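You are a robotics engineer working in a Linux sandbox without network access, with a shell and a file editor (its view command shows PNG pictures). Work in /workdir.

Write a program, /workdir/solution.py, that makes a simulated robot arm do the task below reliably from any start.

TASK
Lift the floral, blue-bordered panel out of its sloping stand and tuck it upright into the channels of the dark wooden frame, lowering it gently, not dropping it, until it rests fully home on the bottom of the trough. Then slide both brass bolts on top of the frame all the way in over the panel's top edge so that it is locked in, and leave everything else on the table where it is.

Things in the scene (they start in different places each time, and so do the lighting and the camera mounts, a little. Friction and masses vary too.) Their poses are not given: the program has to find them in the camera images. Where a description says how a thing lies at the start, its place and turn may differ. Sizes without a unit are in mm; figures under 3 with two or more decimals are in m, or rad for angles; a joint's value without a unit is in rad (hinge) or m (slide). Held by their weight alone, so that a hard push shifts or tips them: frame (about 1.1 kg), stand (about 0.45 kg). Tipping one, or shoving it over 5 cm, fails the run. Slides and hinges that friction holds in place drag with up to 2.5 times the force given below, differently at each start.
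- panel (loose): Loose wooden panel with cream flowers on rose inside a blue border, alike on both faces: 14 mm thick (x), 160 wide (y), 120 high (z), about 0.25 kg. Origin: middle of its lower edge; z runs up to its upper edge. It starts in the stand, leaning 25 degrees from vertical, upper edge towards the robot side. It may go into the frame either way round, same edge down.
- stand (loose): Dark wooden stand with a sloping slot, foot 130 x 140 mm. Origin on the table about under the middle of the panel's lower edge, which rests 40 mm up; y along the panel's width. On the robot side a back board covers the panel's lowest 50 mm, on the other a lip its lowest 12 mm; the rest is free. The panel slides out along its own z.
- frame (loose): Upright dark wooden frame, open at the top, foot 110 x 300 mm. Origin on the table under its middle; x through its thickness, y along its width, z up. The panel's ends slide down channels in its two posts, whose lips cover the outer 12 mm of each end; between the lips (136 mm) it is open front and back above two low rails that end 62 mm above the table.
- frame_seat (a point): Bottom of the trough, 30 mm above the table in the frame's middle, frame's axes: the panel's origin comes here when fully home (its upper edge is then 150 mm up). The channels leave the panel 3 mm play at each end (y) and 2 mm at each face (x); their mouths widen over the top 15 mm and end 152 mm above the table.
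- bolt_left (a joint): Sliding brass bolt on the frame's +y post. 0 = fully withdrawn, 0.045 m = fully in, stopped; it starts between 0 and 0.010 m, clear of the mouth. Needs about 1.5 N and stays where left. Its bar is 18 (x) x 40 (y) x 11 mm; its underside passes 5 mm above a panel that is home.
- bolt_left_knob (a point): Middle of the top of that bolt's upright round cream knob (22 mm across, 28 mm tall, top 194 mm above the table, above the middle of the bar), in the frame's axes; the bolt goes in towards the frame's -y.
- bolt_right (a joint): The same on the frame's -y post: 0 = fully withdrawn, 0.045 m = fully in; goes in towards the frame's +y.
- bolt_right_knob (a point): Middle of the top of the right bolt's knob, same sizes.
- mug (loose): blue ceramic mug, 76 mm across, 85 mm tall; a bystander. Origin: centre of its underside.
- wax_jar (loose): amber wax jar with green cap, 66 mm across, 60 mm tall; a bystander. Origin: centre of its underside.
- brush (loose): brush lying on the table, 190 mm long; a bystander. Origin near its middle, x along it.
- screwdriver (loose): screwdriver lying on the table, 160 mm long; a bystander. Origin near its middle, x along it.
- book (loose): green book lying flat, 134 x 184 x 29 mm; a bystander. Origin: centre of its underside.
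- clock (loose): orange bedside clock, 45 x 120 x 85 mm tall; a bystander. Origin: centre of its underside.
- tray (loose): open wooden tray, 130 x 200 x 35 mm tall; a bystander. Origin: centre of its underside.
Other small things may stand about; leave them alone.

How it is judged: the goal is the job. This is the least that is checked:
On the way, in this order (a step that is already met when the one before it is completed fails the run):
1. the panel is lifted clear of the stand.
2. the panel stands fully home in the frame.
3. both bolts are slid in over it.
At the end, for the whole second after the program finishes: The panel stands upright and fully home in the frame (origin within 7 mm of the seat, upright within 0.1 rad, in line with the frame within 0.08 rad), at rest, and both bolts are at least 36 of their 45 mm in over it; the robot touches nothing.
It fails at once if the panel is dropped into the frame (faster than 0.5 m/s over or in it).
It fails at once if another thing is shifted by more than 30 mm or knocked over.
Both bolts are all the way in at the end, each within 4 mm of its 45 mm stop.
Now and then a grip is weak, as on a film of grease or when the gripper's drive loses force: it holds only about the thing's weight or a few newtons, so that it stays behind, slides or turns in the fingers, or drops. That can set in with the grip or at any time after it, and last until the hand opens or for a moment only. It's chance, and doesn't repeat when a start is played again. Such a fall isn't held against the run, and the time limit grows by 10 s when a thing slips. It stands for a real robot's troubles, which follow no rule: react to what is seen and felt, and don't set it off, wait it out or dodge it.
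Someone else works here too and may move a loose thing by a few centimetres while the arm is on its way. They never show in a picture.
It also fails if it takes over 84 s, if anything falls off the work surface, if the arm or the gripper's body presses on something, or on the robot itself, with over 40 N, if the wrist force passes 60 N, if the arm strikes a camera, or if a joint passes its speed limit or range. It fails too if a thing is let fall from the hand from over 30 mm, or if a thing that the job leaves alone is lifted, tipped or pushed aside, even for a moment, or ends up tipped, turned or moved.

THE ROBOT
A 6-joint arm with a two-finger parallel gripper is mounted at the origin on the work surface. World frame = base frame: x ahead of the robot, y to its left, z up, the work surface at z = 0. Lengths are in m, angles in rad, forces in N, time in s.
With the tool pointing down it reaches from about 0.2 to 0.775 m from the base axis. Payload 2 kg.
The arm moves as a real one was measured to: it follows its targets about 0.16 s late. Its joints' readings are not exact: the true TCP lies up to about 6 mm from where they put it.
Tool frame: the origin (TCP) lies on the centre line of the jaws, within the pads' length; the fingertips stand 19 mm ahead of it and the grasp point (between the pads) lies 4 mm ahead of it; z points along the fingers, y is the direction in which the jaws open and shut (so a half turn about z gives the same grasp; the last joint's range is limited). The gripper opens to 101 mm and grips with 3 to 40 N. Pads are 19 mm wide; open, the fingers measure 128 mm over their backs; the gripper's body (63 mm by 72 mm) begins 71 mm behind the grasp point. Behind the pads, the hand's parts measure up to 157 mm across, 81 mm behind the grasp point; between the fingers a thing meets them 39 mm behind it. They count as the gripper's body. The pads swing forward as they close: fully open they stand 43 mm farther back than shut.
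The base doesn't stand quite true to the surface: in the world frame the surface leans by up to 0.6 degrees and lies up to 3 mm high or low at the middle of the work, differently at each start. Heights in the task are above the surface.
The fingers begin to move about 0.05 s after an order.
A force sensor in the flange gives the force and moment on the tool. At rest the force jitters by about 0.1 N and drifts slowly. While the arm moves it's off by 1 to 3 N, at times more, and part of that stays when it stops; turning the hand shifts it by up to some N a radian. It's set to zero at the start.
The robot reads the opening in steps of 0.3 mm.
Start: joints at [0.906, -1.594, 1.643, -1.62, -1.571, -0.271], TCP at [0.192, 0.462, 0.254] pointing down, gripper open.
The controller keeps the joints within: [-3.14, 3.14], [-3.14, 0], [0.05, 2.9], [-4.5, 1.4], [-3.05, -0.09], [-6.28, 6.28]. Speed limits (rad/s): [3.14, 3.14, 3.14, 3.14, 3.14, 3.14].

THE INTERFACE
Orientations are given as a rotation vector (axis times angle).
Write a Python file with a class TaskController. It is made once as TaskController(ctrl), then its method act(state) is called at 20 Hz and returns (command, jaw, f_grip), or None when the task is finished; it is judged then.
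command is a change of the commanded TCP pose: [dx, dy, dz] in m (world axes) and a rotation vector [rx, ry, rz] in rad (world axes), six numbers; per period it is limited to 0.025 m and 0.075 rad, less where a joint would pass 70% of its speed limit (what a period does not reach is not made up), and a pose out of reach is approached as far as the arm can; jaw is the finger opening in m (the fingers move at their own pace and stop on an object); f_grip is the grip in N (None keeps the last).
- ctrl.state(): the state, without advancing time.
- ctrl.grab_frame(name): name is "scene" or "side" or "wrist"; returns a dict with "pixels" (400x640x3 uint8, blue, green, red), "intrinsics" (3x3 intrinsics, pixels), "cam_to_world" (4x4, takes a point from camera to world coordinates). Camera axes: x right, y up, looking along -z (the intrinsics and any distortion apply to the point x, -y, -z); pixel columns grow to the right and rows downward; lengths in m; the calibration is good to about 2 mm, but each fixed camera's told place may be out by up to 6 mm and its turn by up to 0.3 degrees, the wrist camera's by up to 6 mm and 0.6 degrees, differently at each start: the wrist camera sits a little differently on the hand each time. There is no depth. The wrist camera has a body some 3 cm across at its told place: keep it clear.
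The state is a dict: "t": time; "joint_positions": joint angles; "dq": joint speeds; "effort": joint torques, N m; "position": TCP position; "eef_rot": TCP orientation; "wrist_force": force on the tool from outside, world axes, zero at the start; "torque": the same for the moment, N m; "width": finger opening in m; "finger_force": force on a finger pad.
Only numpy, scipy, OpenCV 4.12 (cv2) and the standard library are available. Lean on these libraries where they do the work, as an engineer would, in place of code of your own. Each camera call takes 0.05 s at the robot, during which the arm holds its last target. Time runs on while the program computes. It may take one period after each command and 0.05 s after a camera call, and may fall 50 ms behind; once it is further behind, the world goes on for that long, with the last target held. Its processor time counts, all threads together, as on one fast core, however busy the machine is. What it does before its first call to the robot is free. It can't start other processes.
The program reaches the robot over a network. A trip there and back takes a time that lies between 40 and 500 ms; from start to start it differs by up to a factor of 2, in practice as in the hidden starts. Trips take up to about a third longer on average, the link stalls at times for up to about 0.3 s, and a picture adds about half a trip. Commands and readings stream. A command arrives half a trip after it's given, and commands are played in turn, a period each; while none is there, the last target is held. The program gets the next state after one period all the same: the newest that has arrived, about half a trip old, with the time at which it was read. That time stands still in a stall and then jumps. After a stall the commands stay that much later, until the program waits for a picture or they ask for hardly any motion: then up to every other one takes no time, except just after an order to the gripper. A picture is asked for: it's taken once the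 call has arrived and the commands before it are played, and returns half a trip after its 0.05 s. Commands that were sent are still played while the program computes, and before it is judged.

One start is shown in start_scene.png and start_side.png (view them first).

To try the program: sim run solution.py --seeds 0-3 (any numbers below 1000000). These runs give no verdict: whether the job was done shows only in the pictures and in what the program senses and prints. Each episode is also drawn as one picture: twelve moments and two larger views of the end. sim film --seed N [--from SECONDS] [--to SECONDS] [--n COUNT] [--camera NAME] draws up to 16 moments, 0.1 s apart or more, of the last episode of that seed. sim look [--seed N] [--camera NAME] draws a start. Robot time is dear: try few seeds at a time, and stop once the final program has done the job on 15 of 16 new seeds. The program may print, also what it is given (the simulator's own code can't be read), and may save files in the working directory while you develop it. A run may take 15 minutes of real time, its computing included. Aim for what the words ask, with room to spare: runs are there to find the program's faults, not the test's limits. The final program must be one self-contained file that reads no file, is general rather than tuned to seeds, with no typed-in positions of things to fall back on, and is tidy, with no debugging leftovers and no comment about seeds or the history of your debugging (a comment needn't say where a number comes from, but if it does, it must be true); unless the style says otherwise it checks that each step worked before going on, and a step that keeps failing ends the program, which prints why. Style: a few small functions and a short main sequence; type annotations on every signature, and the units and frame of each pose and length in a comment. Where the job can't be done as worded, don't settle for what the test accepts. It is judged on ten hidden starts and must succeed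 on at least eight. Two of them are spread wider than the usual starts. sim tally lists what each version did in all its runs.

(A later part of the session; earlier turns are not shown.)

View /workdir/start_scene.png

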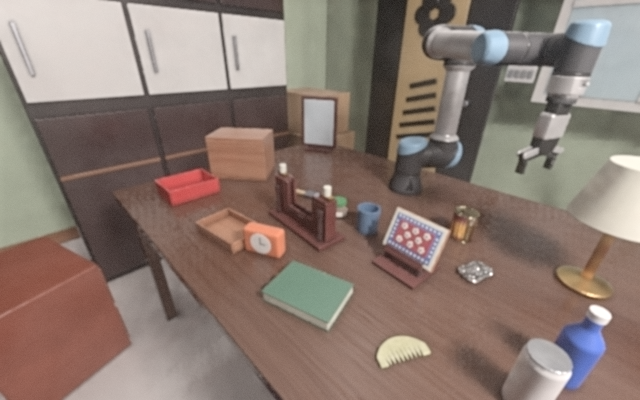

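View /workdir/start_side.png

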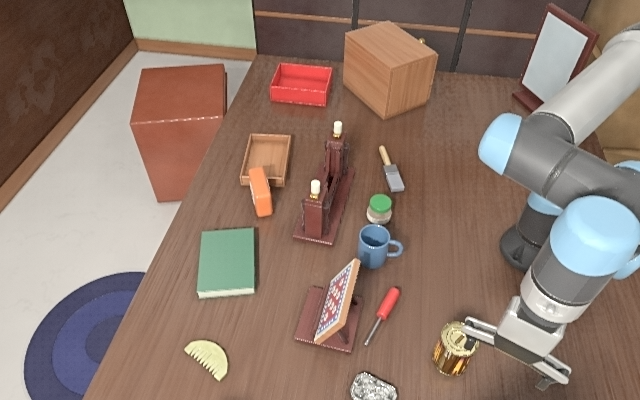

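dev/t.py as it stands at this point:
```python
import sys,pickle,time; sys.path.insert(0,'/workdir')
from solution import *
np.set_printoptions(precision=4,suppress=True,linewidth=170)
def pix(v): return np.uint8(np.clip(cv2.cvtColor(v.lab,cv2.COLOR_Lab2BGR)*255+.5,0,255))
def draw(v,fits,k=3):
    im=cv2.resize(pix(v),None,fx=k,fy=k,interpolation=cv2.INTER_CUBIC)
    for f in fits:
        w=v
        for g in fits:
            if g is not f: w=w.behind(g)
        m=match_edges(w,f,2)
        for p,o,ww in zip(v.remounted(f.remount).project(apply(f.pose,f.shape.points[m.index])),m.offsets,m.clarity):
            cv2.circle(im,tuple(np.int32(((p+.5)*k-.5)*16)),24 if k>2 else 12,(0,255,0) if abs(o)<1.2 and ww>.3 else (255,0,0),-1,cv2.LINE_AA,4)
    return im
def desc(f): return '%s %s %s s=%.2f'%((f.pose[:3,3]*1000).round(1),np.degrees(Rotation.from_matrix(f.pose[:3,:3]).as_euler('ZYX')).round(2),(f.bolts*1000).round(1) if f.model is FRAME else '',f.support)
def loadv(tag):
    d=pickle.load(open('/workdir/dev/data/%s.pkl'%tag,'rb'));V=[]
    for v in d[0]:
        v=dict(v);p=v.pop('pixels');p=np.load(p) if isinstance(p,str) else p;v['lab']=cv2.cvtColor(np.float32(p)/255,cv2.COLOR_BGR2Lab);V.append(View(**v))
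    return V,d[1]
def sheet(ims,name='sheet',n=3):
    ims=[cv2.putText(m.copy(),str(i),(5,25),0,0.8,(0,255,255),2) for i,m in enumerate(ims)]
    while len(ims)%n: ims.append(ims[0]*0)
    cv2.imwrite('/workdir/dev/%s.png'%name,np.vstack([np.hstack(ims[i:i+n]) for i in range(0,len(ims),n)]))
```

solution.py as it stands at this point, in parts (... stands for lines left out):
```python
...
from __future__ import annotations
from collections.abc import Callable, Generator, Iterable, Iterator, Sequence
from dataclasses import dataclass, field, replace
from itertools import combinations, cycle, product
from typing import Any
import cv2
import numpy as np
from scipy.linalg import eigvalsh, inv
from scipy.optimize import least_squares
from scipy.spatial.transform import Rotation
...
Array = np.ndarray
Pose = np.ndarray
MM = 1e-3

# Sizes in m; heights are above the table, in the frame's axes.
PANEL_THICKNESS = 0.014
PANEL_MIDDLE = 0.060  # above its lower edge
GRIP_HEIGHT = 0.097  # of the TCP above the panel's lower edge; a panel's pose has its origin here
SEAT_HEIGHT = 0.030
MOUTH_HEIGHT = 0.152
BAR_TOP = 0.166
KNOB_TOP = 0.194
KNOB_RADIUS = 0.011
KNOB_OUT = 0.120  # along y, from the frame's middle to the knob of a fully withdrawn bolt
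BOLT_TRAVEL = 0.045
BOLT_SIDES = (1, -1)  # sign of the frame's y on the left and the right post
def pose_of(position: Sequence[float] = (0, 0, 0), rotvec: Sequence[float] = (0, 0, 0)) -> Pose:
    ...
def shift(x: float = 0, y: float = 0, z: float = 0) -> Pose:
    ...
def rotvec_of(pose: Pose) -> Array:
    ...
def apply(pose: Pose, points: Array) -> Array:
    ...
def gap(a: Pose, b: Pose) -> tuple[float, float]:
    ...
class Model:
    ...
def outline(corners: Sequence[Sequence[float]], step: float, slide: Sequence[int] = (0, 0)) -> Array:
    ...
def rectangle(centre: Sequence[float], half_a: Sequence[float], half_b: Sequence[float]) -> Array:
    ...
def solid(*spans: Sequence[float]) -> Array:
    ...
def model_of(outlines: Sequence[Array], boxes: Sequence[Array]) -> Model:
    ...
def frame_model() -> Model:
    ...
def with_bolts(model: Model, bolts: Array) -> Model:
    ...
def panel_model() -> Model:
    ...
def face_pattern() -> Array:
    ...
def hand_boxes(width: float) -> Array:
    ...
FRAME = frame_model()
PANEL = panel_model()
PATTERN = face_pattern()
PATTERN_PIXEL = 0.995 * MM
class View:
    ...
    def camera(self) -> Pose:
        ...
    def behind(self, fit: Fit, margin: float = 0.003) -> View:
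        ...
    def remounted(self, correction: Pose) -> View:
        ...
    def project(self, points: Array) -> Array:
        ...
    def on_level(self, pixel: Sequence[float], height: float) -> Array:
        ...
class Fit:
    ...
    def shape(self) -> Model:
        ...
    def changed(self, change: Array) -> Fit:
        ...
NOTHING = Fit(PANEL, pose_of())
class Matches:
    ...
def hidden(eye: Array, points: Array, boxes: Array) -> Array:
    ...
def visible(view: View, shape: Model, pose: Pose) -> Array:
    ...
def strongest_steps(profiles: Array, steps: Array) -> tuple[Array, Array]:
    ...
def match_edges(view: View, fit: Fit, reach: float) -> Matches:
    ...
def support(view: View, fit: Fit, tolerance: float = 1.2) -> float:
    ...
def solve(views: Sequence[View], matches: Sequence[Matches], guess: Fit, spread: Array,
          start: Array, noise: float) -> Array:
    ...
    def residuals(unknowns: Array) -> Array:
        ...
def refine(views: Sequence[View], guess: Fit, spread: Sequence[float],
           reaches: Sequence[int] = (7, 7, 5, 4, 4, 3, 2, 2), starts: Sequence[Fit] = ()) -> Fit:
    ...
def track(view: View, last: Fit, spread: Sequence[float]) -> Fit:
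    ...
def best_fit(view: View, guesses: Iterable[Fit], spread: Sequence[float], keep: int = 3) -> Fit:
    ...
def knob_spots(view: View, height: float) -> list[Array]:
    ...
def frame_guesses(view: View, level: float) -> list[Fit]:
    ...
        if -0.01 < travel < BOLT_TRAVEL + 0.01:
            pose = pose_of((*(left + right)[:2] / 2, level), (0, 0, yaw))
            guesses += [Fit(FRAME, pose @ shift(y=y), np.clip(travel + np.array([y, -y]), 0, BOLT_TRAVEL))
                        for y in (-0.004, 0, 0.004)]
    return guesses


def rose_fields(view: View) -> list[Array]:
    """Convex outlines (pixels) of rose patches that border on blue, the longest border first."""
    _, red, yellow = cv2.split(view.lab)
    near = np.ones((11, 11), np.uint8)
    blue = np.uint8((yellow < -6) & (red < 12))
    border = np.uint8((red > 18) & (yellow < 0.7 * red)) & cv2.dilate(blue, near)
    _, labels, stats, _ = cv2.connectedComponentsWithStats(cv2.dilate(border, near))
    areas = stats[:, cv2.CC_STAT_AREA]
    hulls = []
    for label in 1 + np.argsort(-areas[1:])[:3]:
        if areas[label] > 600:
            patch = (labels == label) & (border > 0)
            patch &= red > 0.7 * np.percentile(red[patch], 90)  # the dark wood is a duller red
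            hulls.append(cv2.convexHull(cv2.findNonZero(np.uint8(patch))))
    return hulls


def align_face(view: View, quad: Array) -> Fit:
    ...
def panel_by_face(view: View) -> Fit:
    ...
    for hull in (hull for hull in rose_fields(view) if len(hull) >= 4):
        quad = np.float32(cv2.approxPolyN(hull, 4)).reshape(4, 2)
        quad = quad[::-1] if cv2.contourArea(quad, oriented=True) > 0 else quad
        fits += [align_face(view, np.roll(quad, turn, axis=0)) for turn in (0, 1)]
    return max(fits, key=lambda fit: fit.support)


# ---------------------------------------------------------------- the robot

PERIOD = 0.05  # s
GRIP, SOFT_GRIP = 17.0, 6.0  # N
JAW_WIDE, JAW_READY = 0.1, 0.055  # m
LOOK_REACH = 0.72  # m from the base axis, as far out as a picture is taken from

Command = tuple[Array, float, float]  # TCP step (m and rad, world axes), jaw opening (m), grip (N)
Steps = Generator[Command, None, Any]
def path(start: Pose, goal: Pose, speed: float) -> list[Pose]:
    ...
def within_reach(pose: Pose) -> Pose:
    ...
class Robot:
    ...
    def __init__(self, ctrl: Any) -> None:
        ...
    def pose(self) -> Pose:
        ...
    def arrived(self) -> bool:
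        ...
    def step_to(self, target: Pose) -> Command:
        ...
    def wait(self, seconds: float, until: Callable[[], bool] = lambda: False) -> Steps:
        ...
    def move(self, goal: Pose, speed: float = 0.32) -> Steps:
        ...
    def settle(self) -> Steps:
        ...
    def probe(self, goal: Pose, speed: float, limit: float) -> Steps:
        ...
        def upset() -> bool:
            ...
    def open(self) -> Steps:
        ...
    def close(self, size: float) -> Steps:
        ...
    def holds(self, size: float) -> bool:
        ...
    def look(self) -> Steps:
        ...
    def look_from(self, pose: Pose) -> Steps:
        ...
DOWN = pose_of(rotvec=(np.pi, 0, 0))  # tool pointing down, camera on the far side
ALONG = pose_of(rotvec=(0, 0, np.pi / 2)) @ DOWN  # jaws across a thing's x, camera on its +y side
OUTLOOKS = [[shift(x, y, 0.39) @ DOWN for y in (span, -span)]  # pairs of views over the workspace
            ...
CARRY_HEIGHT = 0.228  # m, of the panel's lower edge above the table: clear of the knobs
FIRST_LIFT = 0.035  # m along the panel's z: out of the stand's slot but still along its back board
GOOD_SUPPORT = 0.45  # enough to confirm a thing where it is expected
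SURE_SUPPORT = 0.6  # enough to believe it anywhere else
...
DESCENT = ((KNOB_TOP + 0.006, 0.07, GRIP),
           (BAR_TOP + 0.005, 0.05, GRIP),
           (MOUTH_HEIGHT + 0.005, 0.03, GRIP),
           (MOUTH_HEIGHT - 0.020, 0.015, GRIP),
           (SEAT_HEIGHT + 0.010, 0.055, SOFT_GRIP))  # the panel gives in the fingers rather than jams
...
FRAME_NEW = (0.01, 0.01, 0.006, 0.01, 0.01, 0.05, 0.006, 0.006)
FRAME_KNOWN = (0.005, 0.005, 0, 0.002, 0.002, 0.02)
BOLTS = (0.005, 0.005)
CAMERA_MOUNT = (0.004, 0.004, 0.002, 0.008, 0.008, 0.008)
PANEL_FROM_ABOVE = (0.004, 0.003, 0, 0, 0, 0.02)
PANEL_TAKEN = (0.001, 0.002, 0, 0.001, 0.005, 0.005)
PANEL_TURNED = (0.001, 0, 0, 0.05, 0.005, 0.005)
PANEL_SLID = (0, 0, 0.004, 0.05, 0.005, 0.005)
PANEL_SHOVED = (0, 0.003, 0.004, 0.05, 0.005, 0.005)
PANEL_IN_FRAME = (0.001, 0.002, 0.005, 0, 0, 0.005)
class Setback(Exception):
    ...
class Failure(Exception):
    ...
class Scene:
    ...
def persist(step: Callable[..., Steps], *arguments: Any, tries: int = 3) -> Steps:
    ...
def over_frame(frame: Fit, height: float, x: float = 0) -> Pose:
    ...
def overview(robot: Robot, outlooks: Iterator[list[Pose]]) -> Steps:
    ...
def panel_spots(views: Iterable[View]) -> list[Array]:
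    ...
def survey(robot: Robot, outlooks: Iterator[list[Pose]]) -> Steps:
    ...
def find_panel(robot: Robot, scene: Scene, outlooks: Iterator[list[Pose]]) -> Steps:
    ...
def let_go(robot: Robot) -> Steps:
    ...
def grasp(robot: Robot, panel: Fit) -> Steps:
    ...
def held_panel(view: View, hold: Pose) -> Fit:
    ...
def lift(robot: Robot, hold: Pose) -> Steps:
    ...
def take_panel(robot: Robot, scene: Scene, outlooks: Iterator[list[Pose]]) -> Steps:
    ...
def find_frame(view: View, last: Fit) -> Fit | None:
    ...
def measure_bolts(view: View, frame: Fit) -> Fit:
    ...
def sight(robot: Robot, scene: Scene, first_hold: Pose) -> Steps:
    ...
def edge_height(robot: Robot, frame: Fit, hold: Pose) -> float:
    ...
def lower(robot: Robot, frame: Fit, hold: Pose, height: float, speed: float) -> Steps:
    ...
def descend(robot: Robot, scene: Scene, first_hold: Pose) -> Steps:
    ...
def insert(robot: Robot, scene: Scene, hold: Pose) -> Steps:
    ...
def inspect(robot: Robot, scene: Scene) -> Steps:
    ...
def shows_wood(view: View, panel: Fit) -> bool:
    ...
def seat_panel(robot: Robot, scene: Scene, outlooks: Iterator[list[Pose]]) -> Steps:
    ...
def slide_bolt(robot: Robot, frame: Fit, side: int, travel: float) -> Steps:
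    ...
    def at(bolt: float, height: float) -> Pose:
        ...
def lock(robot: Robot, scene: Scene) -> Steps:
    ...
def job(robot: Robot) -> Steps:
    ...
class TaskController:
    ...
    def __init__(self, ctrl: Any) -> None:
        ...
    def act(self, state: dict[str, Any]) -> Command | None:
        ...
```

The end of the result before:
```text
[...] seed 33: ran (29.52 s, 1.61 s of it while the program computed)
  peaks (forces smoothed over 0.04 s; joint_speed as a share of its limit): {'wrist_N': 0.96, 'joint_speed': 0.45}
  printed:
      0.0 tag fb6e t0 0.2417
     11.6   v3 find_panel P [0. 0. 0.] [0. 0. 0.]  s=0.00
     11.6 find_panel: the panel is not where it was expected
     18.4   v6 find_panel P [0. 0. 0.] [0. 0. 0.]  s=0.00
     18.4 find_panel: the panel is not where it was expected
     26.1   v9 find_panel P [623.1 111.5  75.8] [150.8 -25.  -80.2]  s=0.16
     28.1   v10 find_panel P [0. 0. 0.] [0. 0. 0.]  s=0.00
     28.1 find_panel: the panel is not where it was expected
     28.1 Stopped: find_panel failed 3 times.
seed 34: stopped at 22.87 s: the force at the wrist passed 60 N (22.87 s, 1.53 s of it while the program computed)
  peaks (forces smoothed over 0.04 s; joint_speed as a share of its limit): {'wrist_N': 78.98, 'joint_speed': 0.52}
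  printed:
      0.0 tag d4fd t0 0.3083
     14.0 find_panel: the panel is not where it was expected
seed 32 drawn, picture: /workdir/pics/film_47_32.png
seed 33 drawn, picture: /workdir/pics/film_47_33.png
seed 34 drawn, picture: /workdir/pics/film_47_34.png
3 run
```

```bash
cd /workdir && sed -n '/seed 33: /,$p' dev/last.txt | cut -c1-200; cat dev/show.py; cd dev; python3 show.py fb6e:0 fb6e:1 fb6e:3 fb6e:4 fb6e:5 fb6e:6 fb6e:7 fb6e:8 fb6e:9
```

View /workdir/dev/sheet.png

View /workdir/pics/film_47_34.png

```text
seed 33: ran (29.52 s, 1.61 s of it while the program computed)
  peaks (forces smoothed over 0.04 s; joint_speed as a share of its limit): {'wrist_N': 0.96, 'joint_speed': 0.45}
  printed:
      0.0 tag fb6e t0 0.2417
      5.3   v1 <genexpr> F [694.4 133.8  -8.2] [21.4  1.2 -0.1] [-6.3 -1.1] s=0.33
      5.3   v1 <genexpr> F [ 527.  -264.7   -2.9] [-10.2   0.   -0.7] [6.4 3.7] s=0.92
      8.5   v2 survey F [ 530.2 -263.4   -0.5] [-10.1  -0.1  -0.4] [7.2 3.7] s=0.81
      8.5   v2 survey F [ 526.9 -265.    -3.2] [-10.1   0.   -0.8] [6.5 3.6] s=0.92
      8.5   v2 survey F [ 523.  -256.8   -0.2] [-10.3  -0.   -0.2] [7.2 4.2] s=0.81
      8.5   v2 survey F [ 521.5 -262.8    1.1] [-10.6   0.   -0.3] [7. 4.] s=0.80 mount [-5.6 -0.2 -1.9] [ 0.02 -0.04  0.35]
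     11.6   v3 find_panel P [0. 0. 0.] [0. 0. 0.]  s=0.00
     11.6 find_panel: the panel is not where it was expected
     18.4   v6 find_panel P [0. 0. 0.] [0. 0. 0.]  s=0.00
     18.4 find_panel: the panel is not where it was expected
     26.1   v9 find_panel P [623.1 111.5  75.8] [150.8 -25.  -80.2]  s=0.16
     28.1   v10 find_panel P [0. 0. 0.] [0. 0. 0.]  s=0.00
     28.1 find_panel: the panel is not where it was expected
     28.1 Stopped: find_panel failed 3 times.
seed 34: stopped at 22.87 s: the force at the wrist passed 60 N (22.87 s, 1.53 s of it while the program computed)
  peaks (forces smoothed over 0.04 s; joint_speed as a share of its limit): {'wrist_N': 78.98, 'joint_speed': 0.52}
  printed:
      0.0 tag d4fd t0 0.3083
      5.5   v1 <genexpr> F [ 488.8 -122.1    2.1] [ 4.6  0.1 -0.3] [ 0.5 10.4] s=0.88
      5.5   v1 <genexpr> F [ 483.3 -121.4    0.6] [4.4 0.2 0.2] [ 1.5 10.1] s=0.91
      8.8   v2 survey F [ 488.8 -122.1    2.2] [ 4.6  0.1 -0.3] [ 0.5 10.4] s=0.87
      8.8   v2 survey F [ 483.3 -121.3    0.6] [4.4 0.2 0.2] [ 1.5 10.1] s=0.91
      8.8   v2 survey F [ 488.3 -123.5   -0.6] [ 4.6 -0.6 -0.2] [1.7 8.3] s=0.79
      8.8   v2 survey F [ 488.1 -120.1   -0.8] [ 3.7 -0.2  0.1] [1.3 9.3] s=0.80 mount [2.4 2.  0.6] [0.33 0.24 0.91]
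     14.0 find_panel: the panel is not where it was expected
seed 32 drawn, picture: /workdir/pics/film_47_32.png
seed 33 drawn, picture: /workdir/pics/film_47_33.png
seed 34 drawn, picture: /workdir/pics/film_47_34.png
3 run
from t import *
ims=[];args=sys.argv[1:];k=1 if len(args)>4 else 1.5
for a in args:
    tag,i=a.split(':');i=int(i)
    d=pickle.load(open('/workdir/dev/data/%s.pkl'%tag,'rb'));V,L=loadv(tag)
    fits={}
    for j,m,p,b,r,w in d[2]:
        if j==i and w!='<genexpr>': fits[m]=Fit({'F':FRAME,'P':PANEL,'E':PANEL}[m],p,b,r)
    im=draw(V[i],fits.values(),k);cv2.putText(im,a,(60,25),0,.7,(0,255,255),2);ims.append(im)
sheet(ims,n=3 if k==1 else 2)
```

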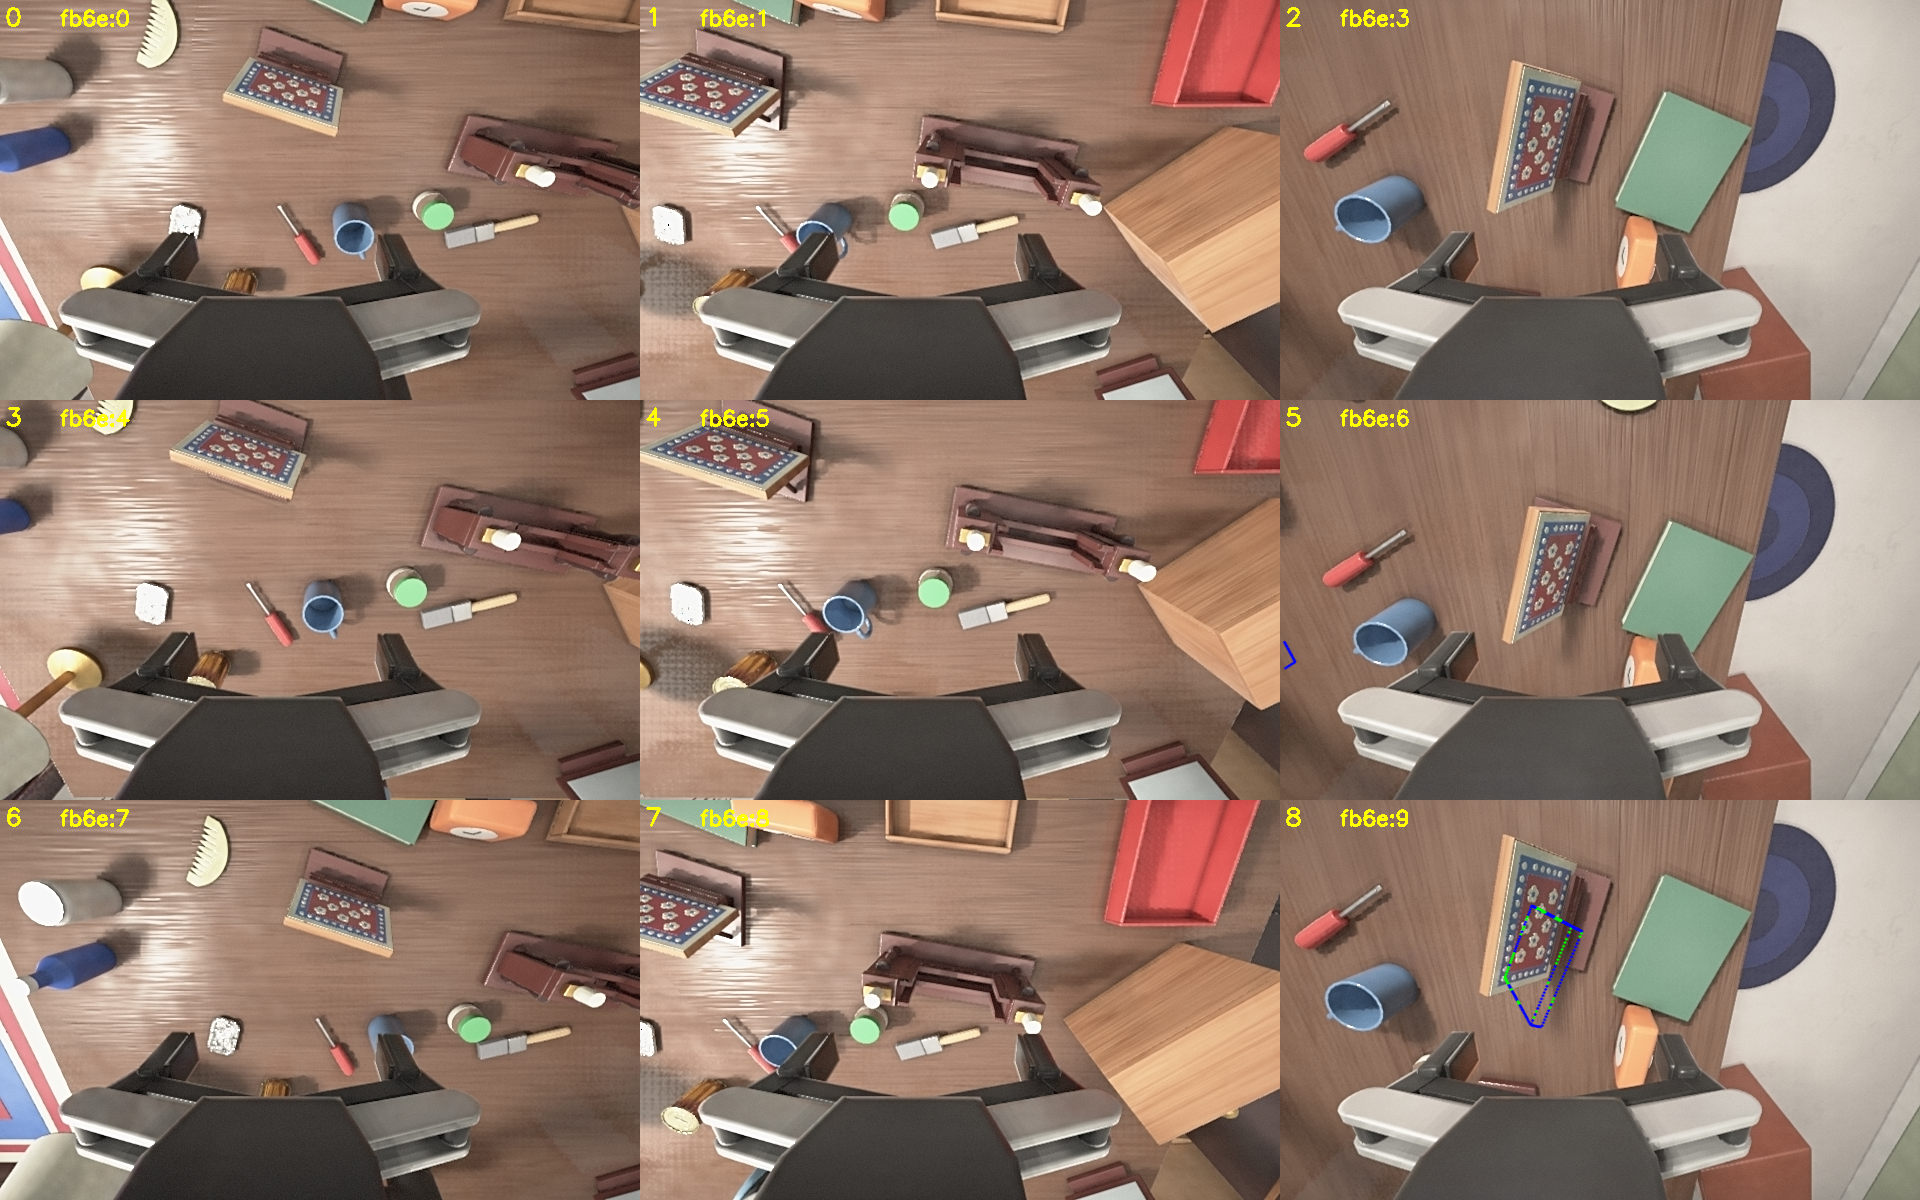

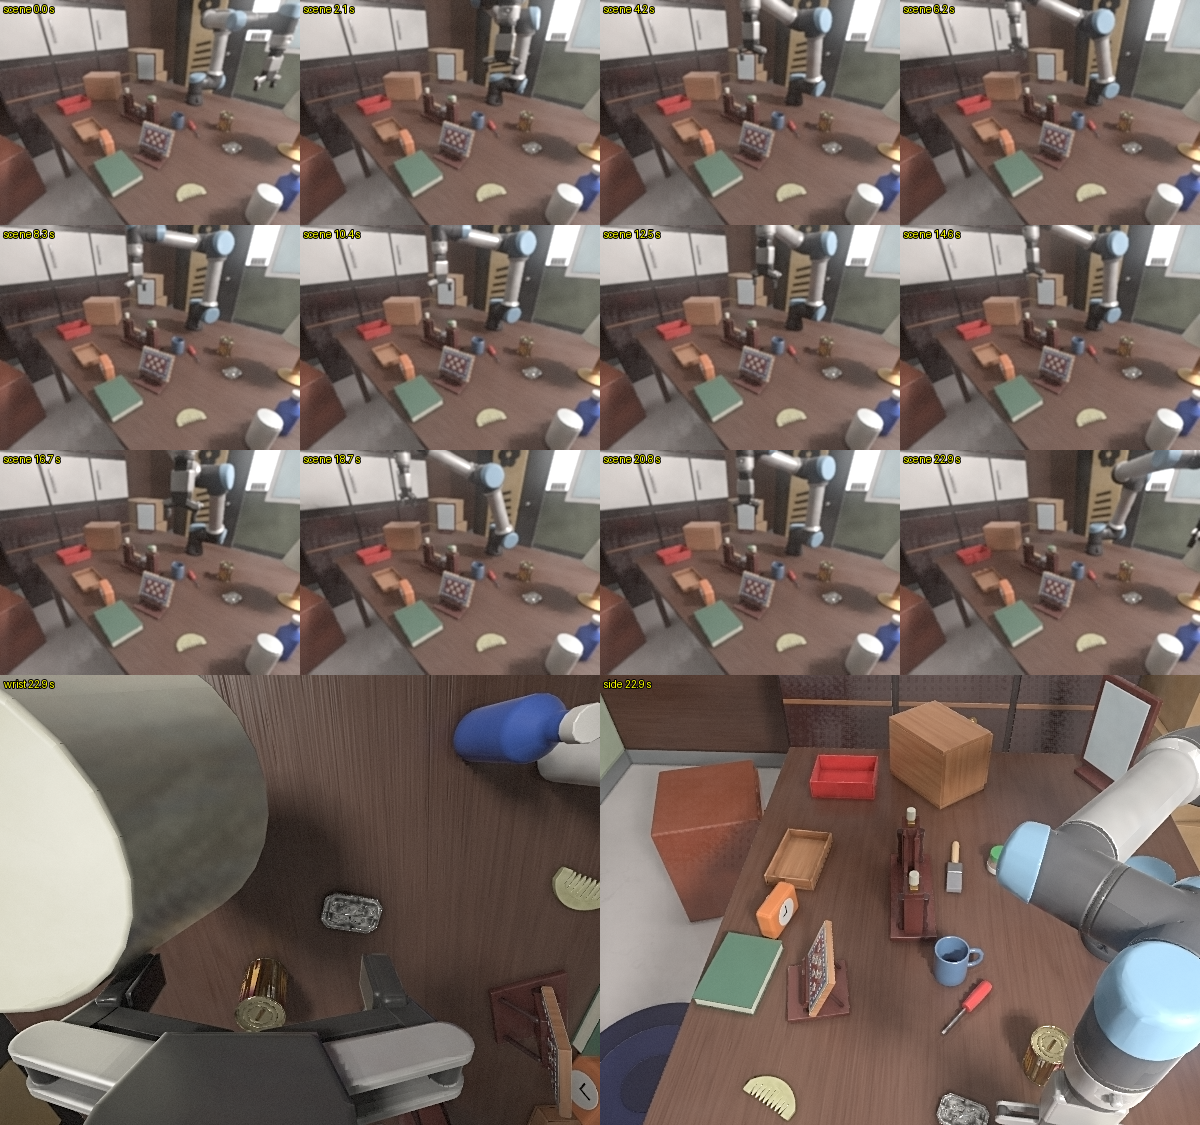

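```bash
cd /workdir/dev && cat > t18.py <<'E'
from t import *
import re,glob
from multiprocessing import Pool
def one(tag):
  try:
    d=pickle.load(open('/workdir/dev/data/%s.pkl'%tag,'rb'));V,L=loadv(tag);s=tag
    P=[x[2] for x in d[2] if x[5]=='grasp'];P=P[0] if P else None
    if P is not None: s+=' true %s yaw %.0f'%((P[:2,3]*1000).round(),np.degrees(np.arctan2(P[1,0],P[0,0])))
    for j in (0,1):
        v=replace(V[j],mount=V[-1].mount);t=time.time();f=panel_by_face(v)
        s+=' | %.2f n%d'%(f.support,len(rose_fields(v)))
        if f.support>.5: s+=' %s'%(((inv(P)@f.pose)[:3,3]*1000).round() if P is not None else desc(f))+(' %.1f'%np.degrees(gap(P,f.pose)[1]) if P is not None else '')
    return s
  except Exception as e: return tag+repr(e)
if __name__=='__main__':
    tags=sys.argv[1:] or re.findall(r'tag (\w+)',open('runs.log').read())
    with Pool(4) as P: print('\n'.join(P.map(one,tags)))
E
python3 t18.py; python3 -c "
from t import *
V,L=loadv('d4fd');print(len(V));print(V[0].mount,V[0].intrinsics);sheet([pix(v) for v in V])
print(panel_spots(V[:2]))"
```

View /workdir/dev/sheet.png

```text
3005 true [458. -86.] yaw -6 | 0.94 n1 [-4. -2. -4.] 1.1 | 0.93 n1 [-4.  1. -4.] 1.9
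3005 true [458. -86.] yaw -6 | 0.94 n1 [-4. -2. -4.] 1.1 | 0.93 n1 [-4.  1. -4.] 1.9
3005 true [458. -86.] yaw -6 | 0.94 n1 [-4. -2. -4.] 1.1 | 0.93 n1 [-4.  1. -4.] 1.9
3005 true [458. -86.] yaw -6 | 0.94 n1 [-4. -2. -4.] 1.1 | 0.93 n1 [-4.  1. -4.] 1.9
c23f true [ 506. -175.] yaw -26 | 0.00 n0 | 0.93 n1 [-2.  1. -4.] 0.6
fcd2 true [493. 258.] yaw -15 | 0.93 n1 [-4.  0. -5.] 1.2 | 0.89 n1 [-10.   7.  -9.] 1.0
6e74 true [536. 285.] yaw -7 | 0.94 n1 [-8.  0. -5.] 6.1 | 0.90 n1 [-17.  12. -12.] 5.9
df89 true [ 536. -220.] yaw -9 | 0.88 n1 [ -3.  -3. -10.] 0.4 | 0.92 n1 [ 0.  1. -5.] 1.0
c922 true [558. -52.] yaw 10 | 0.94 n1 [-2. -1. -6.] 0.8 | 0.91 n1 [-2.  2. -6.] 0.6
f984 true [517. 177.] yaw -2 | 0.92 n1 [-2. -1. -2.] 1.1 | 0.87 n1 [-6.  4. -6.] 0.9
90cb true [667. -88.] yaw 3 | 0.89 n1 [-2. -2. -5.] 0.2 | 0.88 n1 [-2.  0. -5.] 0.7
7da9 | 0.95 n1 [ 488.3 -181.9  121.9] [ 23.48 -24.19  -0.28]  s=0.95 | 0.94 n1 [ 484.3 -178.   125.6] [ 22.5  -24.04   0.68]  s=0.94
b967 true [ 505. -175.] yaw -26 | 0.00 n0 | 0.93 n1 [-1.  0. -3.] 0.8
7c46 true [493. 259.] yaw -15 | 0.93 n1 [-4. -0. -3.] 1.5 | 0.89 n1 [-10.   6.  -7.] 1.3
be0c true [516. 177.] yaw -2 | 0.92 n1 [-1. -1. -2.] 1.5 | 0.87 n1 [-6.  4. -7.] 1.1
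8702 true [ 492. -182.] yaw 22 | 0.95 n1 [-8. -2. -2.] 3.5 | 0.94 n1 [-5.  2. -2.] 3.3
869d true [ 521. -131.] yaw -4 | 0.86 n1 [-4. -3. -2.] 1.0 | 0.88 n1 [-3.  0. -2.] 1.6
77e2 true [550. -28.] yaw -10 | 0.94 n1 [-2. -1. -4.] 1.0 | 0.93 n1 [-3.  2. -4.] 1.6
058b true [ 521. -119.] yaw -31 | 0.19 n1 | 0.94 n1 [-1. -0. -0.] 1.7
74c4 true [ 452. -168.] yaw 11 | 0.95 n1 [-6. -3. -4.] 1.2 | 0.95 n1 [-2.  0. -2.] 1.8
677c true [ 491. -183.] yaw 23 | 0.95 n1 [-6. -1. -1.] 0.7 | 0.94 n1 [-3.  3. -1.] 1.0
fcbd true [ 521. -120.] yaw -30 | 0.21 n1 | 0.94 n1 [-1.  1.  1.] 1.0
498f true [465. 105.] yaw -18 | 0.95 n1 [-2. -2.  1.] 0.7 | 0.94 n1 [-6.  2. -1.] 1.8
31c5 true [636. 177.] yaw -5 | 0.92 n1 [-0. -0.  1.] 0.8 | 0.00 n2
984b true [549. 234.] yaw 7 | 0.91 n1 [ 0. -0.  0.] 1.0 | 0.00 n2
70c1UnpicklingError('pickle data was truncated')
d240 true [ 626. -211.] yaw 6 | 0.92 n1 [-2. -2. -2.] 0.9 | 0.93 n1 [-1.  1.  0.] 0.9
73aa true [654. 183.] yaw 6 | 0.90 n1 [-1. -0.  1.] 1.2 | 0.00 n1
89db true [ 579. -155.] yaw 17 | 0.95 n1 [-3. -2. -4.] 1.0 | 0.93 n1 [-1.  1. -2.] 1.4
8aee true [457. 265.] yaw -11 | 0.94 n1 [-1. -1. -1.] 1.0 | 0.90 n1 [-8.  6. -6.] 1.4
6736 true [ 594. -155.] yaw 36 | 0.94 n1 [-4. -1. -2.] 0.8 | 0.91 n1 [-2.  2. -2.] 1.2
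dfa3 true [465. 226.] yaw -12 | 0.94 n1 [ 0. -1. -0.] 1.0 | 0.91 n1 [-6.  5. -4.] 1.6
f5a1 true [ 447. -116.] yaw 8 | 0.95 n1 [-6. -1. -2.] 0.4 | 0.95 n1 [-3.  2. -1.] 1.0
486b true [634. 176.] yaw -8 | 0.92 n1 [-1.  0. -0.] 0.8 | 0.85 n1 [-6.  7. -7.] 1.4
5db0 true [ 643. -170.] yaw -16 | 0.00 n0 | 0.90 n1 [-1.  1.  0.] 0.7
db88 true [ 533. -136.] yaw -7 | 0.00 n1 | 0.93 n1 [-2.  1. -1.] 1.2
029c true [553. 283.] yaw 18 | 0.90 n1 [-3.  2. -3.] 1.0 | 0.00 n1
753f true [493. 270.] yaw -3 | 0.94 n1 [-2. -0. -2.] 1.2 | 0.89 n1 [-7.  9. -7.] 1.5
bc0a true [508. 200.] yaw 18 | 0.94 n1 [-5.  1. -2.] 1.5 | 0.00 n1
342f true [577. -41.] yaw -24 | 0.85 n1 [-2. -0. -2.] 1.1 | 0.93 n1 [-2.  1.  0.] 1.4
4a58 true [577. -41.] yaw -24 | 0.85 n1 [-2. -1. -2.] 1.0 | 0.93 n1 [-2.  1. -0.] 1.3
2145 true [ 528. -205.] yaw 7 | 0.94 n1 [-3. -3. -3.] 0.8 | 0.95 n1 [-0.  1. -1.] 0.8
fb6e | 0.00 n1 | 0.89 n1 [629.2 202.9 122.8] [-18.07 -24.55   0.55]  s=0.89
d4fd | 0.00 n0 | 0.00 n0
6
[[ 0.0008  0.9139  0.406   0.0933]
 [ 1.     -0.0006 -0.0005  0.0172]
 [-0.0002  0.406  -0.9139 -0.1528]
 [ 0.      0.      0.      1.    ]] [[279.6843   0.     316.2166]
 [  0.     279.6843 200.889 ]
 [  0.       0.       1.    ]]
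[]
```

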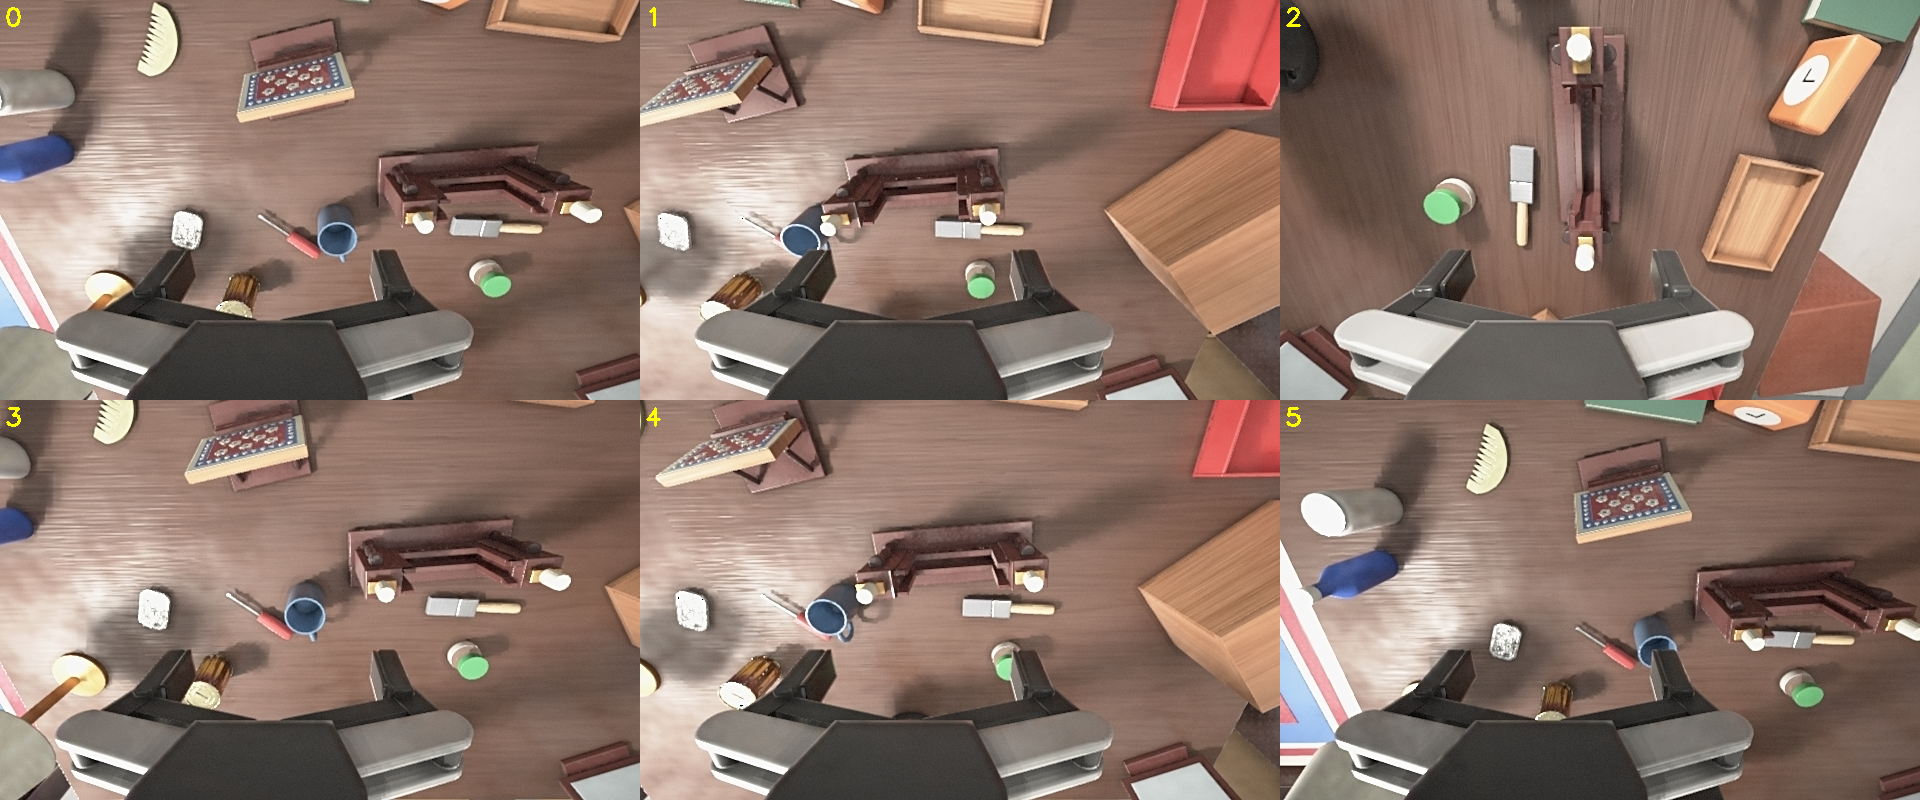

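```bash
cd /workdir/dev && cat > t19.py <<'E'
from t import *
import re
def truth(tag,d,V):
    P=[x[2] for x in d[2] if x[5]=='grasp']
    if P: return P[0]
    if tag=='d4fd':
        v=V[0];c=v.on_level((293,80),.097);best=NOTHING
        for yaw in np.radians(np.arange(-40,41,10)):
            G=pose_of(c,(0,0,yaw))@pose_of(rotvec=(0,-.436,0))
            q=np.float32(v.project(apply(G,np.c_[np.zeros(4),rectangle((0,0),(55,0),(0,35))[:4]]*MM)))
            f=align_face(v,q);best=f if f.support>best.support else best
        return best.pose
    return max((panel_by_face(v) for v in V[:2]),key=lambda f:f.support).pose
D={};seen=[]
for tag in dict.fromkeys(re.findall(r'tag (\w+)',open('runs.log').read())):
    try: d=pickle.load(open('data/%s.pkl'%tag,'rb'));V,L=loadv(tag)
    except Exception: continue
    P=truth(tag,d,V)
    if any(gap(P,Q)[0]<.004 for Q in seen): continue
    seen.append(P)
    idx=[0,1]+[x[0] for x in d[2] if x[5]=='find_panel' and x[0]<10 and (tag in('fb6e',) or x[0]<5)]+({'d4fd':[3,4,5],'fb6e':[4,5,7,8]}.get(tag,[]))
    D[tag]=(P,[(j,{**V[j].__dict__,'lab':np.float16(V[j].lab),'mount':V[-1].mount}) for j in idx])
    s=tag
    for j in idx[:3]:
        v=replace(V[j],mount=V[-1].mount)
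        def col(pts):
            p=v.project(apply(P,np.array([(7,y,z-37) for y,z in pts])*MM));ok=(p>0).all(1)&(p<(640,400)).all(1)
            return np.median(cv2.remap(v.lab,np.float32(p[ok][None]),None,1)[0],0).round() if ok.sum()>1 else np.zeros(3)
        s+=' | rose %s blue %s'%(col([(y,z) for y in(-50,-18,18,50) for z in(-22,22)]+[(0,0),(42,0),(-42,0)]),col([(y,z) for y in np.arange(-55,56,12.2) for z in (42,-42)]))
    print(s.replace('.',''))
pickle.dump(D,open('faces.pk','wb'))
E
python3 t19.py
```

```text
3005 | rose [70 35 10] blue [ 76   2 -13] | rose [74 31  8] blue [ 81  -0 -12] | rose [70 37 11] blue [ 73   2 -20]
c23f | rose [41 18 10] blue [79  3 -1] | rose [40 28 12] blue [47  2 -9]
fcd2 | rose [45 27 11] blue [ 46   3 -11] | rose [48 30 12] blue [ 55   2 -11] | rose [43 27 11] blue [41  3 -8]
6e74 | rose [66 35 12] blue [65  4 -0] | rose [81 11  3] blue [55  7 -0] | rose [62 37 14] blue [58  4  2]
df89 | rose [38 23 10] blue [42  5 -3] | rose [37 25 11] blue [37  3 -6] | rose [41 28 14] blue [ 38   4 -13]
c922 | rose [51 33 12] blue [ 52   3 -15] | rose [55 33 12] blue [ 54   3 -16] | rose [46 32 12] blue [ 49   3 -18]
f984 | rose [41 26 10] blue [ 42   3 -11] | rose [44 29 12] blue [ 51   4 -10] | rose [39 24 10] blue [ 37   3 -12]
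90cb | rose [62 34 13] blue [ 62   5 -14] | rose [69 31 12] blue [ 69   5 -12] | rose [61 36 15] blue [ 60   5 -18]
7da9 | rose [59 39 15] blue [ 58   2 -19] | rose [67 30 10] blue [84  3 -7]
8702 | rose [59 38 15] blue [ 63   3 -14] | rose [68 34 11] blue [ 73   4 -10]
869d | rose [43 28 10] blue [ 43   4 -11] | rose [55 36 12] blue [ 54   4 -17]
77e2 | rose [61 40 13] blue [ 66   2 -18] | rose [70 37 10] blue [ 79  -1 -14]
058b | rose [53 23 10] blue [57  5 -4] | rose [56 34 14] blue [ 56   4 -13]
74c4 | rose [64 36 14] blue [ 65   3 -17] | rose [71 33 12] blue [ 76   1 -13]
498f | rose [66 37 11] blue [ 72   4 -14] | rose [70 34 11] blue [ 74   3 -15] | rose [57 36 13] blue [ 64   4 -18]
31c5 | rose [68 32 10] blue [ 69   5 -15] | rose [73 31  8] blue [ 81   1 -12] | rose [59 34 12] blue [ 59   4 -20]
984b | rose [38 26 10] blue [ 37   4 -11] | rose [43 23 11] blue [55  4 -9] | rose [37 24  9] blue [ 36   2 -14]
d240 | rose [48 32 12] blue [ 49   4 -14] | rose [52 31 12] blue [ 58   6 -13] | rose [50 29 12] blue [ 50   4 -14]
73aa | rose [56 29 11] blue [ 57   7 -11] | rose [66 27 10] blue [82  6 -6] | rose [52 30 11] blue [ 52   4 -17]
89db | rose [62 42 14] blue [ 66   2 -20] | rose [68 37 12] blue [ 78   2 -14] | rose [60 42 15] blue [ 64   3 -25]
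8aee | rose [51 32 14] blue [ 50   3 -14] | rose [54 35 14] blue [ 52   2 -14] | rose [45 31 13] blue [ 46   3 -14]
6736 | rose [46 31 12] blue [ 48   2 -15] | rose [48 30 12] blue [ 55   5 -10] | rose [47 31 12] blue [ 51   2 -17]
dfa3 | rose [47 29 13] blue [ 47   3 -12] | rose [50 33 14] blue [ 49   2 -14] | rose [44 32 13] blue [ 47   4 -12]
f5a1 | rose [57 39 14] blue [ 67   4 -14] | rose [59 39 14] blue [ 73   4 -15] | rose [53 38 14] blue [ 54   4 -22]
486b | rose [66 35 10] blue [ 68   5 -15] | rose [74 30  8] blue [ 79   1 -11] | rose [66 37 12] blue [ 67   3 -20]
5db0 | rose [46 19  9] blue [47  5  0] | rose [50 29 12] blue [52  5 -8] | rose [48 28 13] blue [ 48   4 -11]
db88 | rose [32 22 10] blue [35  3 -5] | rose [40 28 11] blue [ 48   4 -10] | rose [36 26 11] blue [ 36   3 -12]
029c | rose [51 33 12] blue [ 56   6 -13] | rose [64 22  9] blue [68  7  0] | rose [46 32 12] blue [ 48   3 -17]
753f | rose [53 33 14] blue [ 54   3 -15] | rose [55 35 15] blue [ 58   3 -14] | rose [50 31 13] blue [ 51   2 -16]
bc0a | rose [69 35 10] blue [ 73   3 -13] | rose [81 19  4] blue [89  3 -3] | rose [63 39 13] blue [ 65   2 -21]
342f | rose [43 25 10] blue [44  6 -5] | rose [44 30 12] blue [ 46   4 -11] | rose [37 27 11] blue [ 35   3 -12]
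2145 | rose [44 32 13] blue [ 49   3 -13] | rose [49 35 14] blue [ 52   4 -16] | rose [46 34 13] blue [ 48   3 -19]
fb6e | rose [38 19 10] blue [52  4  1] | rose [40 25 11] blue [32  5 -4] | rose [36 14 10] blue [35  5  2]
d4fd | rose [39 17  7] blue [44  3 -2] | rose [44 17  9] blue [63  2  5] | rose [54 11  5] blue [66  2  4]
```

```bash
cd /workdir && python3 - <<'E'
s=open('solution.py').read()
def rep(a,b):
    global s
    assert s.count(a)==1,a
    s=s.replace(a,b)
a=s.index("def rose_fields(");b=s.index("# ---------------------------------------------------------------- the robot")
s=s[:a]+'''def plane_warp(view: View, plane: Pose, shape: Sequence[int], pixel: float) -> Array:
    """Homography to a view from an image (`pixel` m a pixel) centred on the yz plane of a pose."""
    rows, columns = shape
    to_plane = [[pixel, 0, pixel * (1 - columns) / 2], [0, pixel, pixel * (1 - rows) / 2], [0, 0, 1]]
    warp = view.intrinsics @ (inv(view.camera @ TO_OPENCV) @ plane)[:3, 1:] @ to_plane
    return np.float32(warp / warp[2, 2])


def face_guesses(view: View) -> list[Pose]:
    """Poses of the face's middle, likeliest first, from a sweep of the workspace with planes that
    lean as the panel does in its stand."""
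    pixel, strip = 0.003, (50, 300)
    pattern = cv2.resize(PATTERN, None, fx=PATTERN_PIXEL / pixel, fy=PATTERN_PIXEL / pixel,
                         interpolation=cv2.INTER_AREA)
    light = cv2.GaussianBlur(view.lab[..., 0], None, 0.7)
    found = []
    for yaw, x in product(np.linspace(-0.88, 0.88, 23), np.linspace(-0.3, 0.3, 25)):
        plane = (pose_of((0.55, 0, STAND_REST), (0, 0, yaw)) @ pose_of((x, 0, 0), (0, -STAND_LEAN, 0))
                 @ shift(PANEL_THICKNESS / 2, 0, PANEL_MIDDLE))
        image = cv2.warpPerspective(light, plane_warp(view, plane, strip, pixel), strip[::-1],
                                    flags=cv2.WARP_INVERSE_MAP | cv2.INTER_LINEAR, borderValue=50)
        scores = cv2.matchTemplate(image, pattern, cv2.TM_CCOEFF_NORMED)
        _, score, _, place = cv2.minMaxLoc(scores)
        found.append((score, plane @ shift(0, *(place - (np.array(scores.shape[::-1]) - 1) / 2) * pixel)))
    return [face for _, face in sorted(found, key=lambda pair: -pair[0])]


def align_face(view: View, face: Pose) -> Fit:
    """The panel whose face has its middle at about this pose; the support is a correlation."""
    warp = plane_warp(view, face, PATTERN.shape, PATTERN_PIXEL)
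    try:
        for blur in (9, 3):
            likeness, warp = cv2.findTransformECC(
                PATTERN, view.lab[..., 0].copy(), warp, cv2.MOTION_HOMOGRAPHY,
                (cv2.TERM_CRITERIA_COUNT | cv2.TERM_CRITERIA_EPS, 25, 1e-4), None, blur)
    except cv2.error:  # it did not converge
        return NOTHING
    corners = rectangle((0, 0), (55, 0), (0, 35))[:4]  # of the rose field, pattern pixels from its middle
    in_view = cv2.perspectiveTransform(np.float32(corners[None] + np.array(PATTERN.shape[::-1]) // 2), warp)
    _, rotvec, position = cv2.solvePnP(np.c_[np.full(4, 7.5), corners] * PATTERN_PIXEL, in_view[0],
                                       view.intrinsics, None, flags=cv2.SOLVEPNP_SQPNP)
    middle = view.camera @ TO_OPENCV @ pose_of(position.ravel(), rotvec.ravel())
    distance, angle = gap(middle, face)
    if distance > 0.08 or angle > 0.4:
        return NOTHING
    return Fit(PANEL, middle @ shift(z=GRIP_HEIGHT - PANEL_MIDDLE), support=likeness)


def panel_by_face(view: View) -> Fit:
    """The panel in a picture of its face, with its x towards the camera."""
    return max((align_face(view, face) for face in face_guesses(view)[:3]), key=lambda fit: fit.support)


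'''+s[b:]
rep("MM = 1e-3\n","MM = 1e-3\nTO_OPENCV = np.diag([1.0, -1, -1, 1])  # OpenCV's camera axes in the robot's camera axes\n")
rep("SEAT_HEIGHT = 0.030\n","STAND_REST = 0.040  # of the panel's lower edge in the stand\nSTAND_LEAN = np.radians(25)\nSEAT_HEIGHT = 0.030\n")
open('solution.py','w').write(s)
E
cd dev; cat > t20.py <<'E'
from t import *
from multiprocessing import Pool
D=pickle.load(open('faces.pk','rb'))
def one(tag):
    P,vs=D[tag];s=tag
    for j,v in vs:
        v=View(**{**v,'lab':np.float32(v['lab'])});t=time.process_time();f=panel_by_face(v);t=time.process_time()-t
        s+=' | %d %.2f %s %.1f'%(j,f.support,((inv(P)@f.pose)[:3,3]*1000).round().astype(int),np.degrees(gap(P,f.pose)[1]))
    return s+' t%.2f'%t
if __name__=='__main__':
    with Pool(4) as P: print('\n'.join(P.map(one,list(D))))
E
OPENBLAS_NUM_THREADS=1 python3 t20.py
```

```text
3005 | 0 0.94 [-4 -2 -4] 1.1 | 1 0.93 [-4  1 -4] 1.9 | 3 0.97 [-1  0 -2] 1.5 t0.23
c23f | 0 0.79 [ -5  -3 -10] 0.1 | 1 0.93 [-2  1 -4] 0.6 t0.27
fcd2 | 0 0.93 [-4  0 -5] 1.2 | 1 0.89 [-10   7  -9] 1.0 | 3 0.93 [-3  0 -3] 1.6 t0.24
6e74 | 0 0.94 [-8  0 -5] 6.1 | 1 0.90 [-17  12 -12] 5.9 | 3 0.96 [-7 -1 -3] 6.2 t0.23
df89 | 0 0.88 [ -3  -4 -10] 0.5 | 1 0.92 [ 0  1 -5] 0.9 | 3 0.93 [ 0  0 -5] 1.3 t0.26
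c922 | 0 0.94 [-2 -1 -6] 0.8 | 1 0.91 [-2  2 -6] 0.6 | 3 0.94 [-1  1 -3] 1.3 t0.23
f984 | 0 0.92 [-2 -1 -2] 1.1 | 1 0.87 [-6  4 -6] 0.9 | 3 0.91 [-2 -1 -2] 1.3 t0.24
90cb | 0 0.89 [-2 -2 -5] 0.2 | 1 0.88 [-2  0 -5] 0.7 | 3 0.94 [-1 -1 -3] 0.7 t0.28
7da9 | 0 0.95 [0 0 0] 0.0 | 1 0.94 [0 5 4] 1.1 t0.30
8702 | 0 0.95 [-8 -2 -2] 3.5 | 1 0.94 [-5  2 -2] 3.3 t0.30
869d | 0 0.86 [-4 -3 -2] 1.0 | 1 0.88 [-3  0 -2] 1.6 t0.30
77e2 | 0 0.94 [-2 -1 -4] 1.0 | 1 0.93 [-3  2 -4] 1.6 t0.29
058b | 0 0.83 [-1 -3 -4] 0.7 | 1 0.94 [-1  0  0] 1.7 t0.24
74c4 | 0 0.95 [-6 -3 -4] 1.2 | 1 0.95 [-2  0 -2] 1.8 t0.26
498f | 0 0.95 [-2 -2  1] 0.7 | 1 0.94 [-6  2 -1] 1.8 | 3 0.96 [ 0 -1  1] 0.6 t0.24
31c5 | 0 0.92 [0 0 1] 0.8 | 1 0.86 [-4  6 -5] 1.2 | 3 0.95 [-1 -1  1] 0.6 t0.24
984b | 0 0.91 [0 0 0] 1.0 | 1 0.82 [-2  6 -5] 1.4 | 3 0.92 [0 0 1] 0.3 t0.24
d240 | 0 0.92 [-2 -2 -2] 0.9 | 1 0.93 [-1  1  0] 0.9 | 3 0.94 [-2  1  1] 0.6 t0.24
73aa | 0 0.90 [-1  0  1] 1.2 | 1 0.71 [-2  4 -4] 1.5 | 3 0.94 [-1  0  1] 0.9 t0.23
89db | 0 0.95 [-3 -2 -4] 1.0 | 1 0.93 [-1  1 -2] 1.3 | 3 0.97 [0 1 0] 0.8 t0.24
8aee | 0 0.94 [-1 -1 -1] 1.0 | 1 0.90 [-8  6 -6] 1.4 | 3 0.94 [ 0 -1  0] 0.4 t0.25
6736 | 0 0.94 [-4 -1 -2] 0.8 | 1 0.91 [-2  2 -2] 1.2 | 3 0.94 [-2  2  0] 0.9 t0.23
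dfa3 | 0 0.94 [ 0 -1  0] 1.0 | 1 0.91 [-6  5 -4] 1.6 | 3 0.93 [ 0 -1  0] 0.3 t0.26
f5a1 | 0 0.95 [-6 -1 -2] 0.4 | 1 0.95 [-3  2 -1] 1.0 | 3 0.95 [-1  0  0] 0.3 t0.23
486b | 0 0.92 [-1  0  0] 0.8 | 1 0.85 [-6  7 -7] 1.4 | 3 0.95 [-2  0  0] 0.7 t0.26
5db0 | 0 0.77 [-2 -2 -5] 0.9 | 1 0.90 [-1  1  0] 0.7 | 3 0.92 [-2  0  0] 0.3 t0.28
db88 | 0 0.91 [-4 -2 -4] 1.7 | 1 0.93 [-2  1 -1] 1.2 | 3 0.92 [-2  0  0] 1.4 t0.24
029c | 0 0.90 [-3  2 -3] 1.0 | 1 0.50 [ -7  28 -25] 2.9 | 3 0.94 [-2  1  0] 0.4 t0.24
753f | 0 0.94 [-2  0 -2] 1.2 | 1 0.89 [-7  9 -7] 1.5 | 3 0.94 [-1 -1  0] 0.6 t0.25
bc0a | 0 0.94 [-5  1 -2] 1.5 | 1 0.79 [-7  8 -7] 1.5 | 3 0.97 [-4  0  0] 1.1 t0.23
342f | 0 0.85 [-2  0 -2] 1.1 | 1 0.93 [-2  1  0] 1.4 | 3 0.92 [-2  0  0] 0.6 t0.26
2145 | 0 0.94 [-3 -3 -3] 0.8 | 1 0.95 [ 0  1 -1] 0.8 | 3 0.95 [0 1 0] 0.7 t0.24
fb6e | 0 0.88 [ 2 -6  8] 0.5 | 1 0.89 [-2 -1  3] 0.4 | 3 0.89 [ 0 -5  7] 1.3 | 6 0.88 [ 0 -6  7] 1.3 | 9 0.89 [ 0 -5  7] 1.2 | 4 0.87 [ 2 -5  7] 0.4 | 5 0.88 [ 0 -3  4] 0.2 | 7 0.87 [ 1 -6  8] 0.8 | 8 0.88 [-7  5 -1] 1.0 t0.26
d4fd | 0 0.87 [ 3 -2 -2] 1.0 | 1 0.64 [ 0  3 -9] 1.5 | 3 0.82 [ 3 -3  0] 1.0 | 4 0.43 [ 5 -6  1] 1.4 | 5 0.87 [ 2 -2 -2] 0.9 t0.24
```

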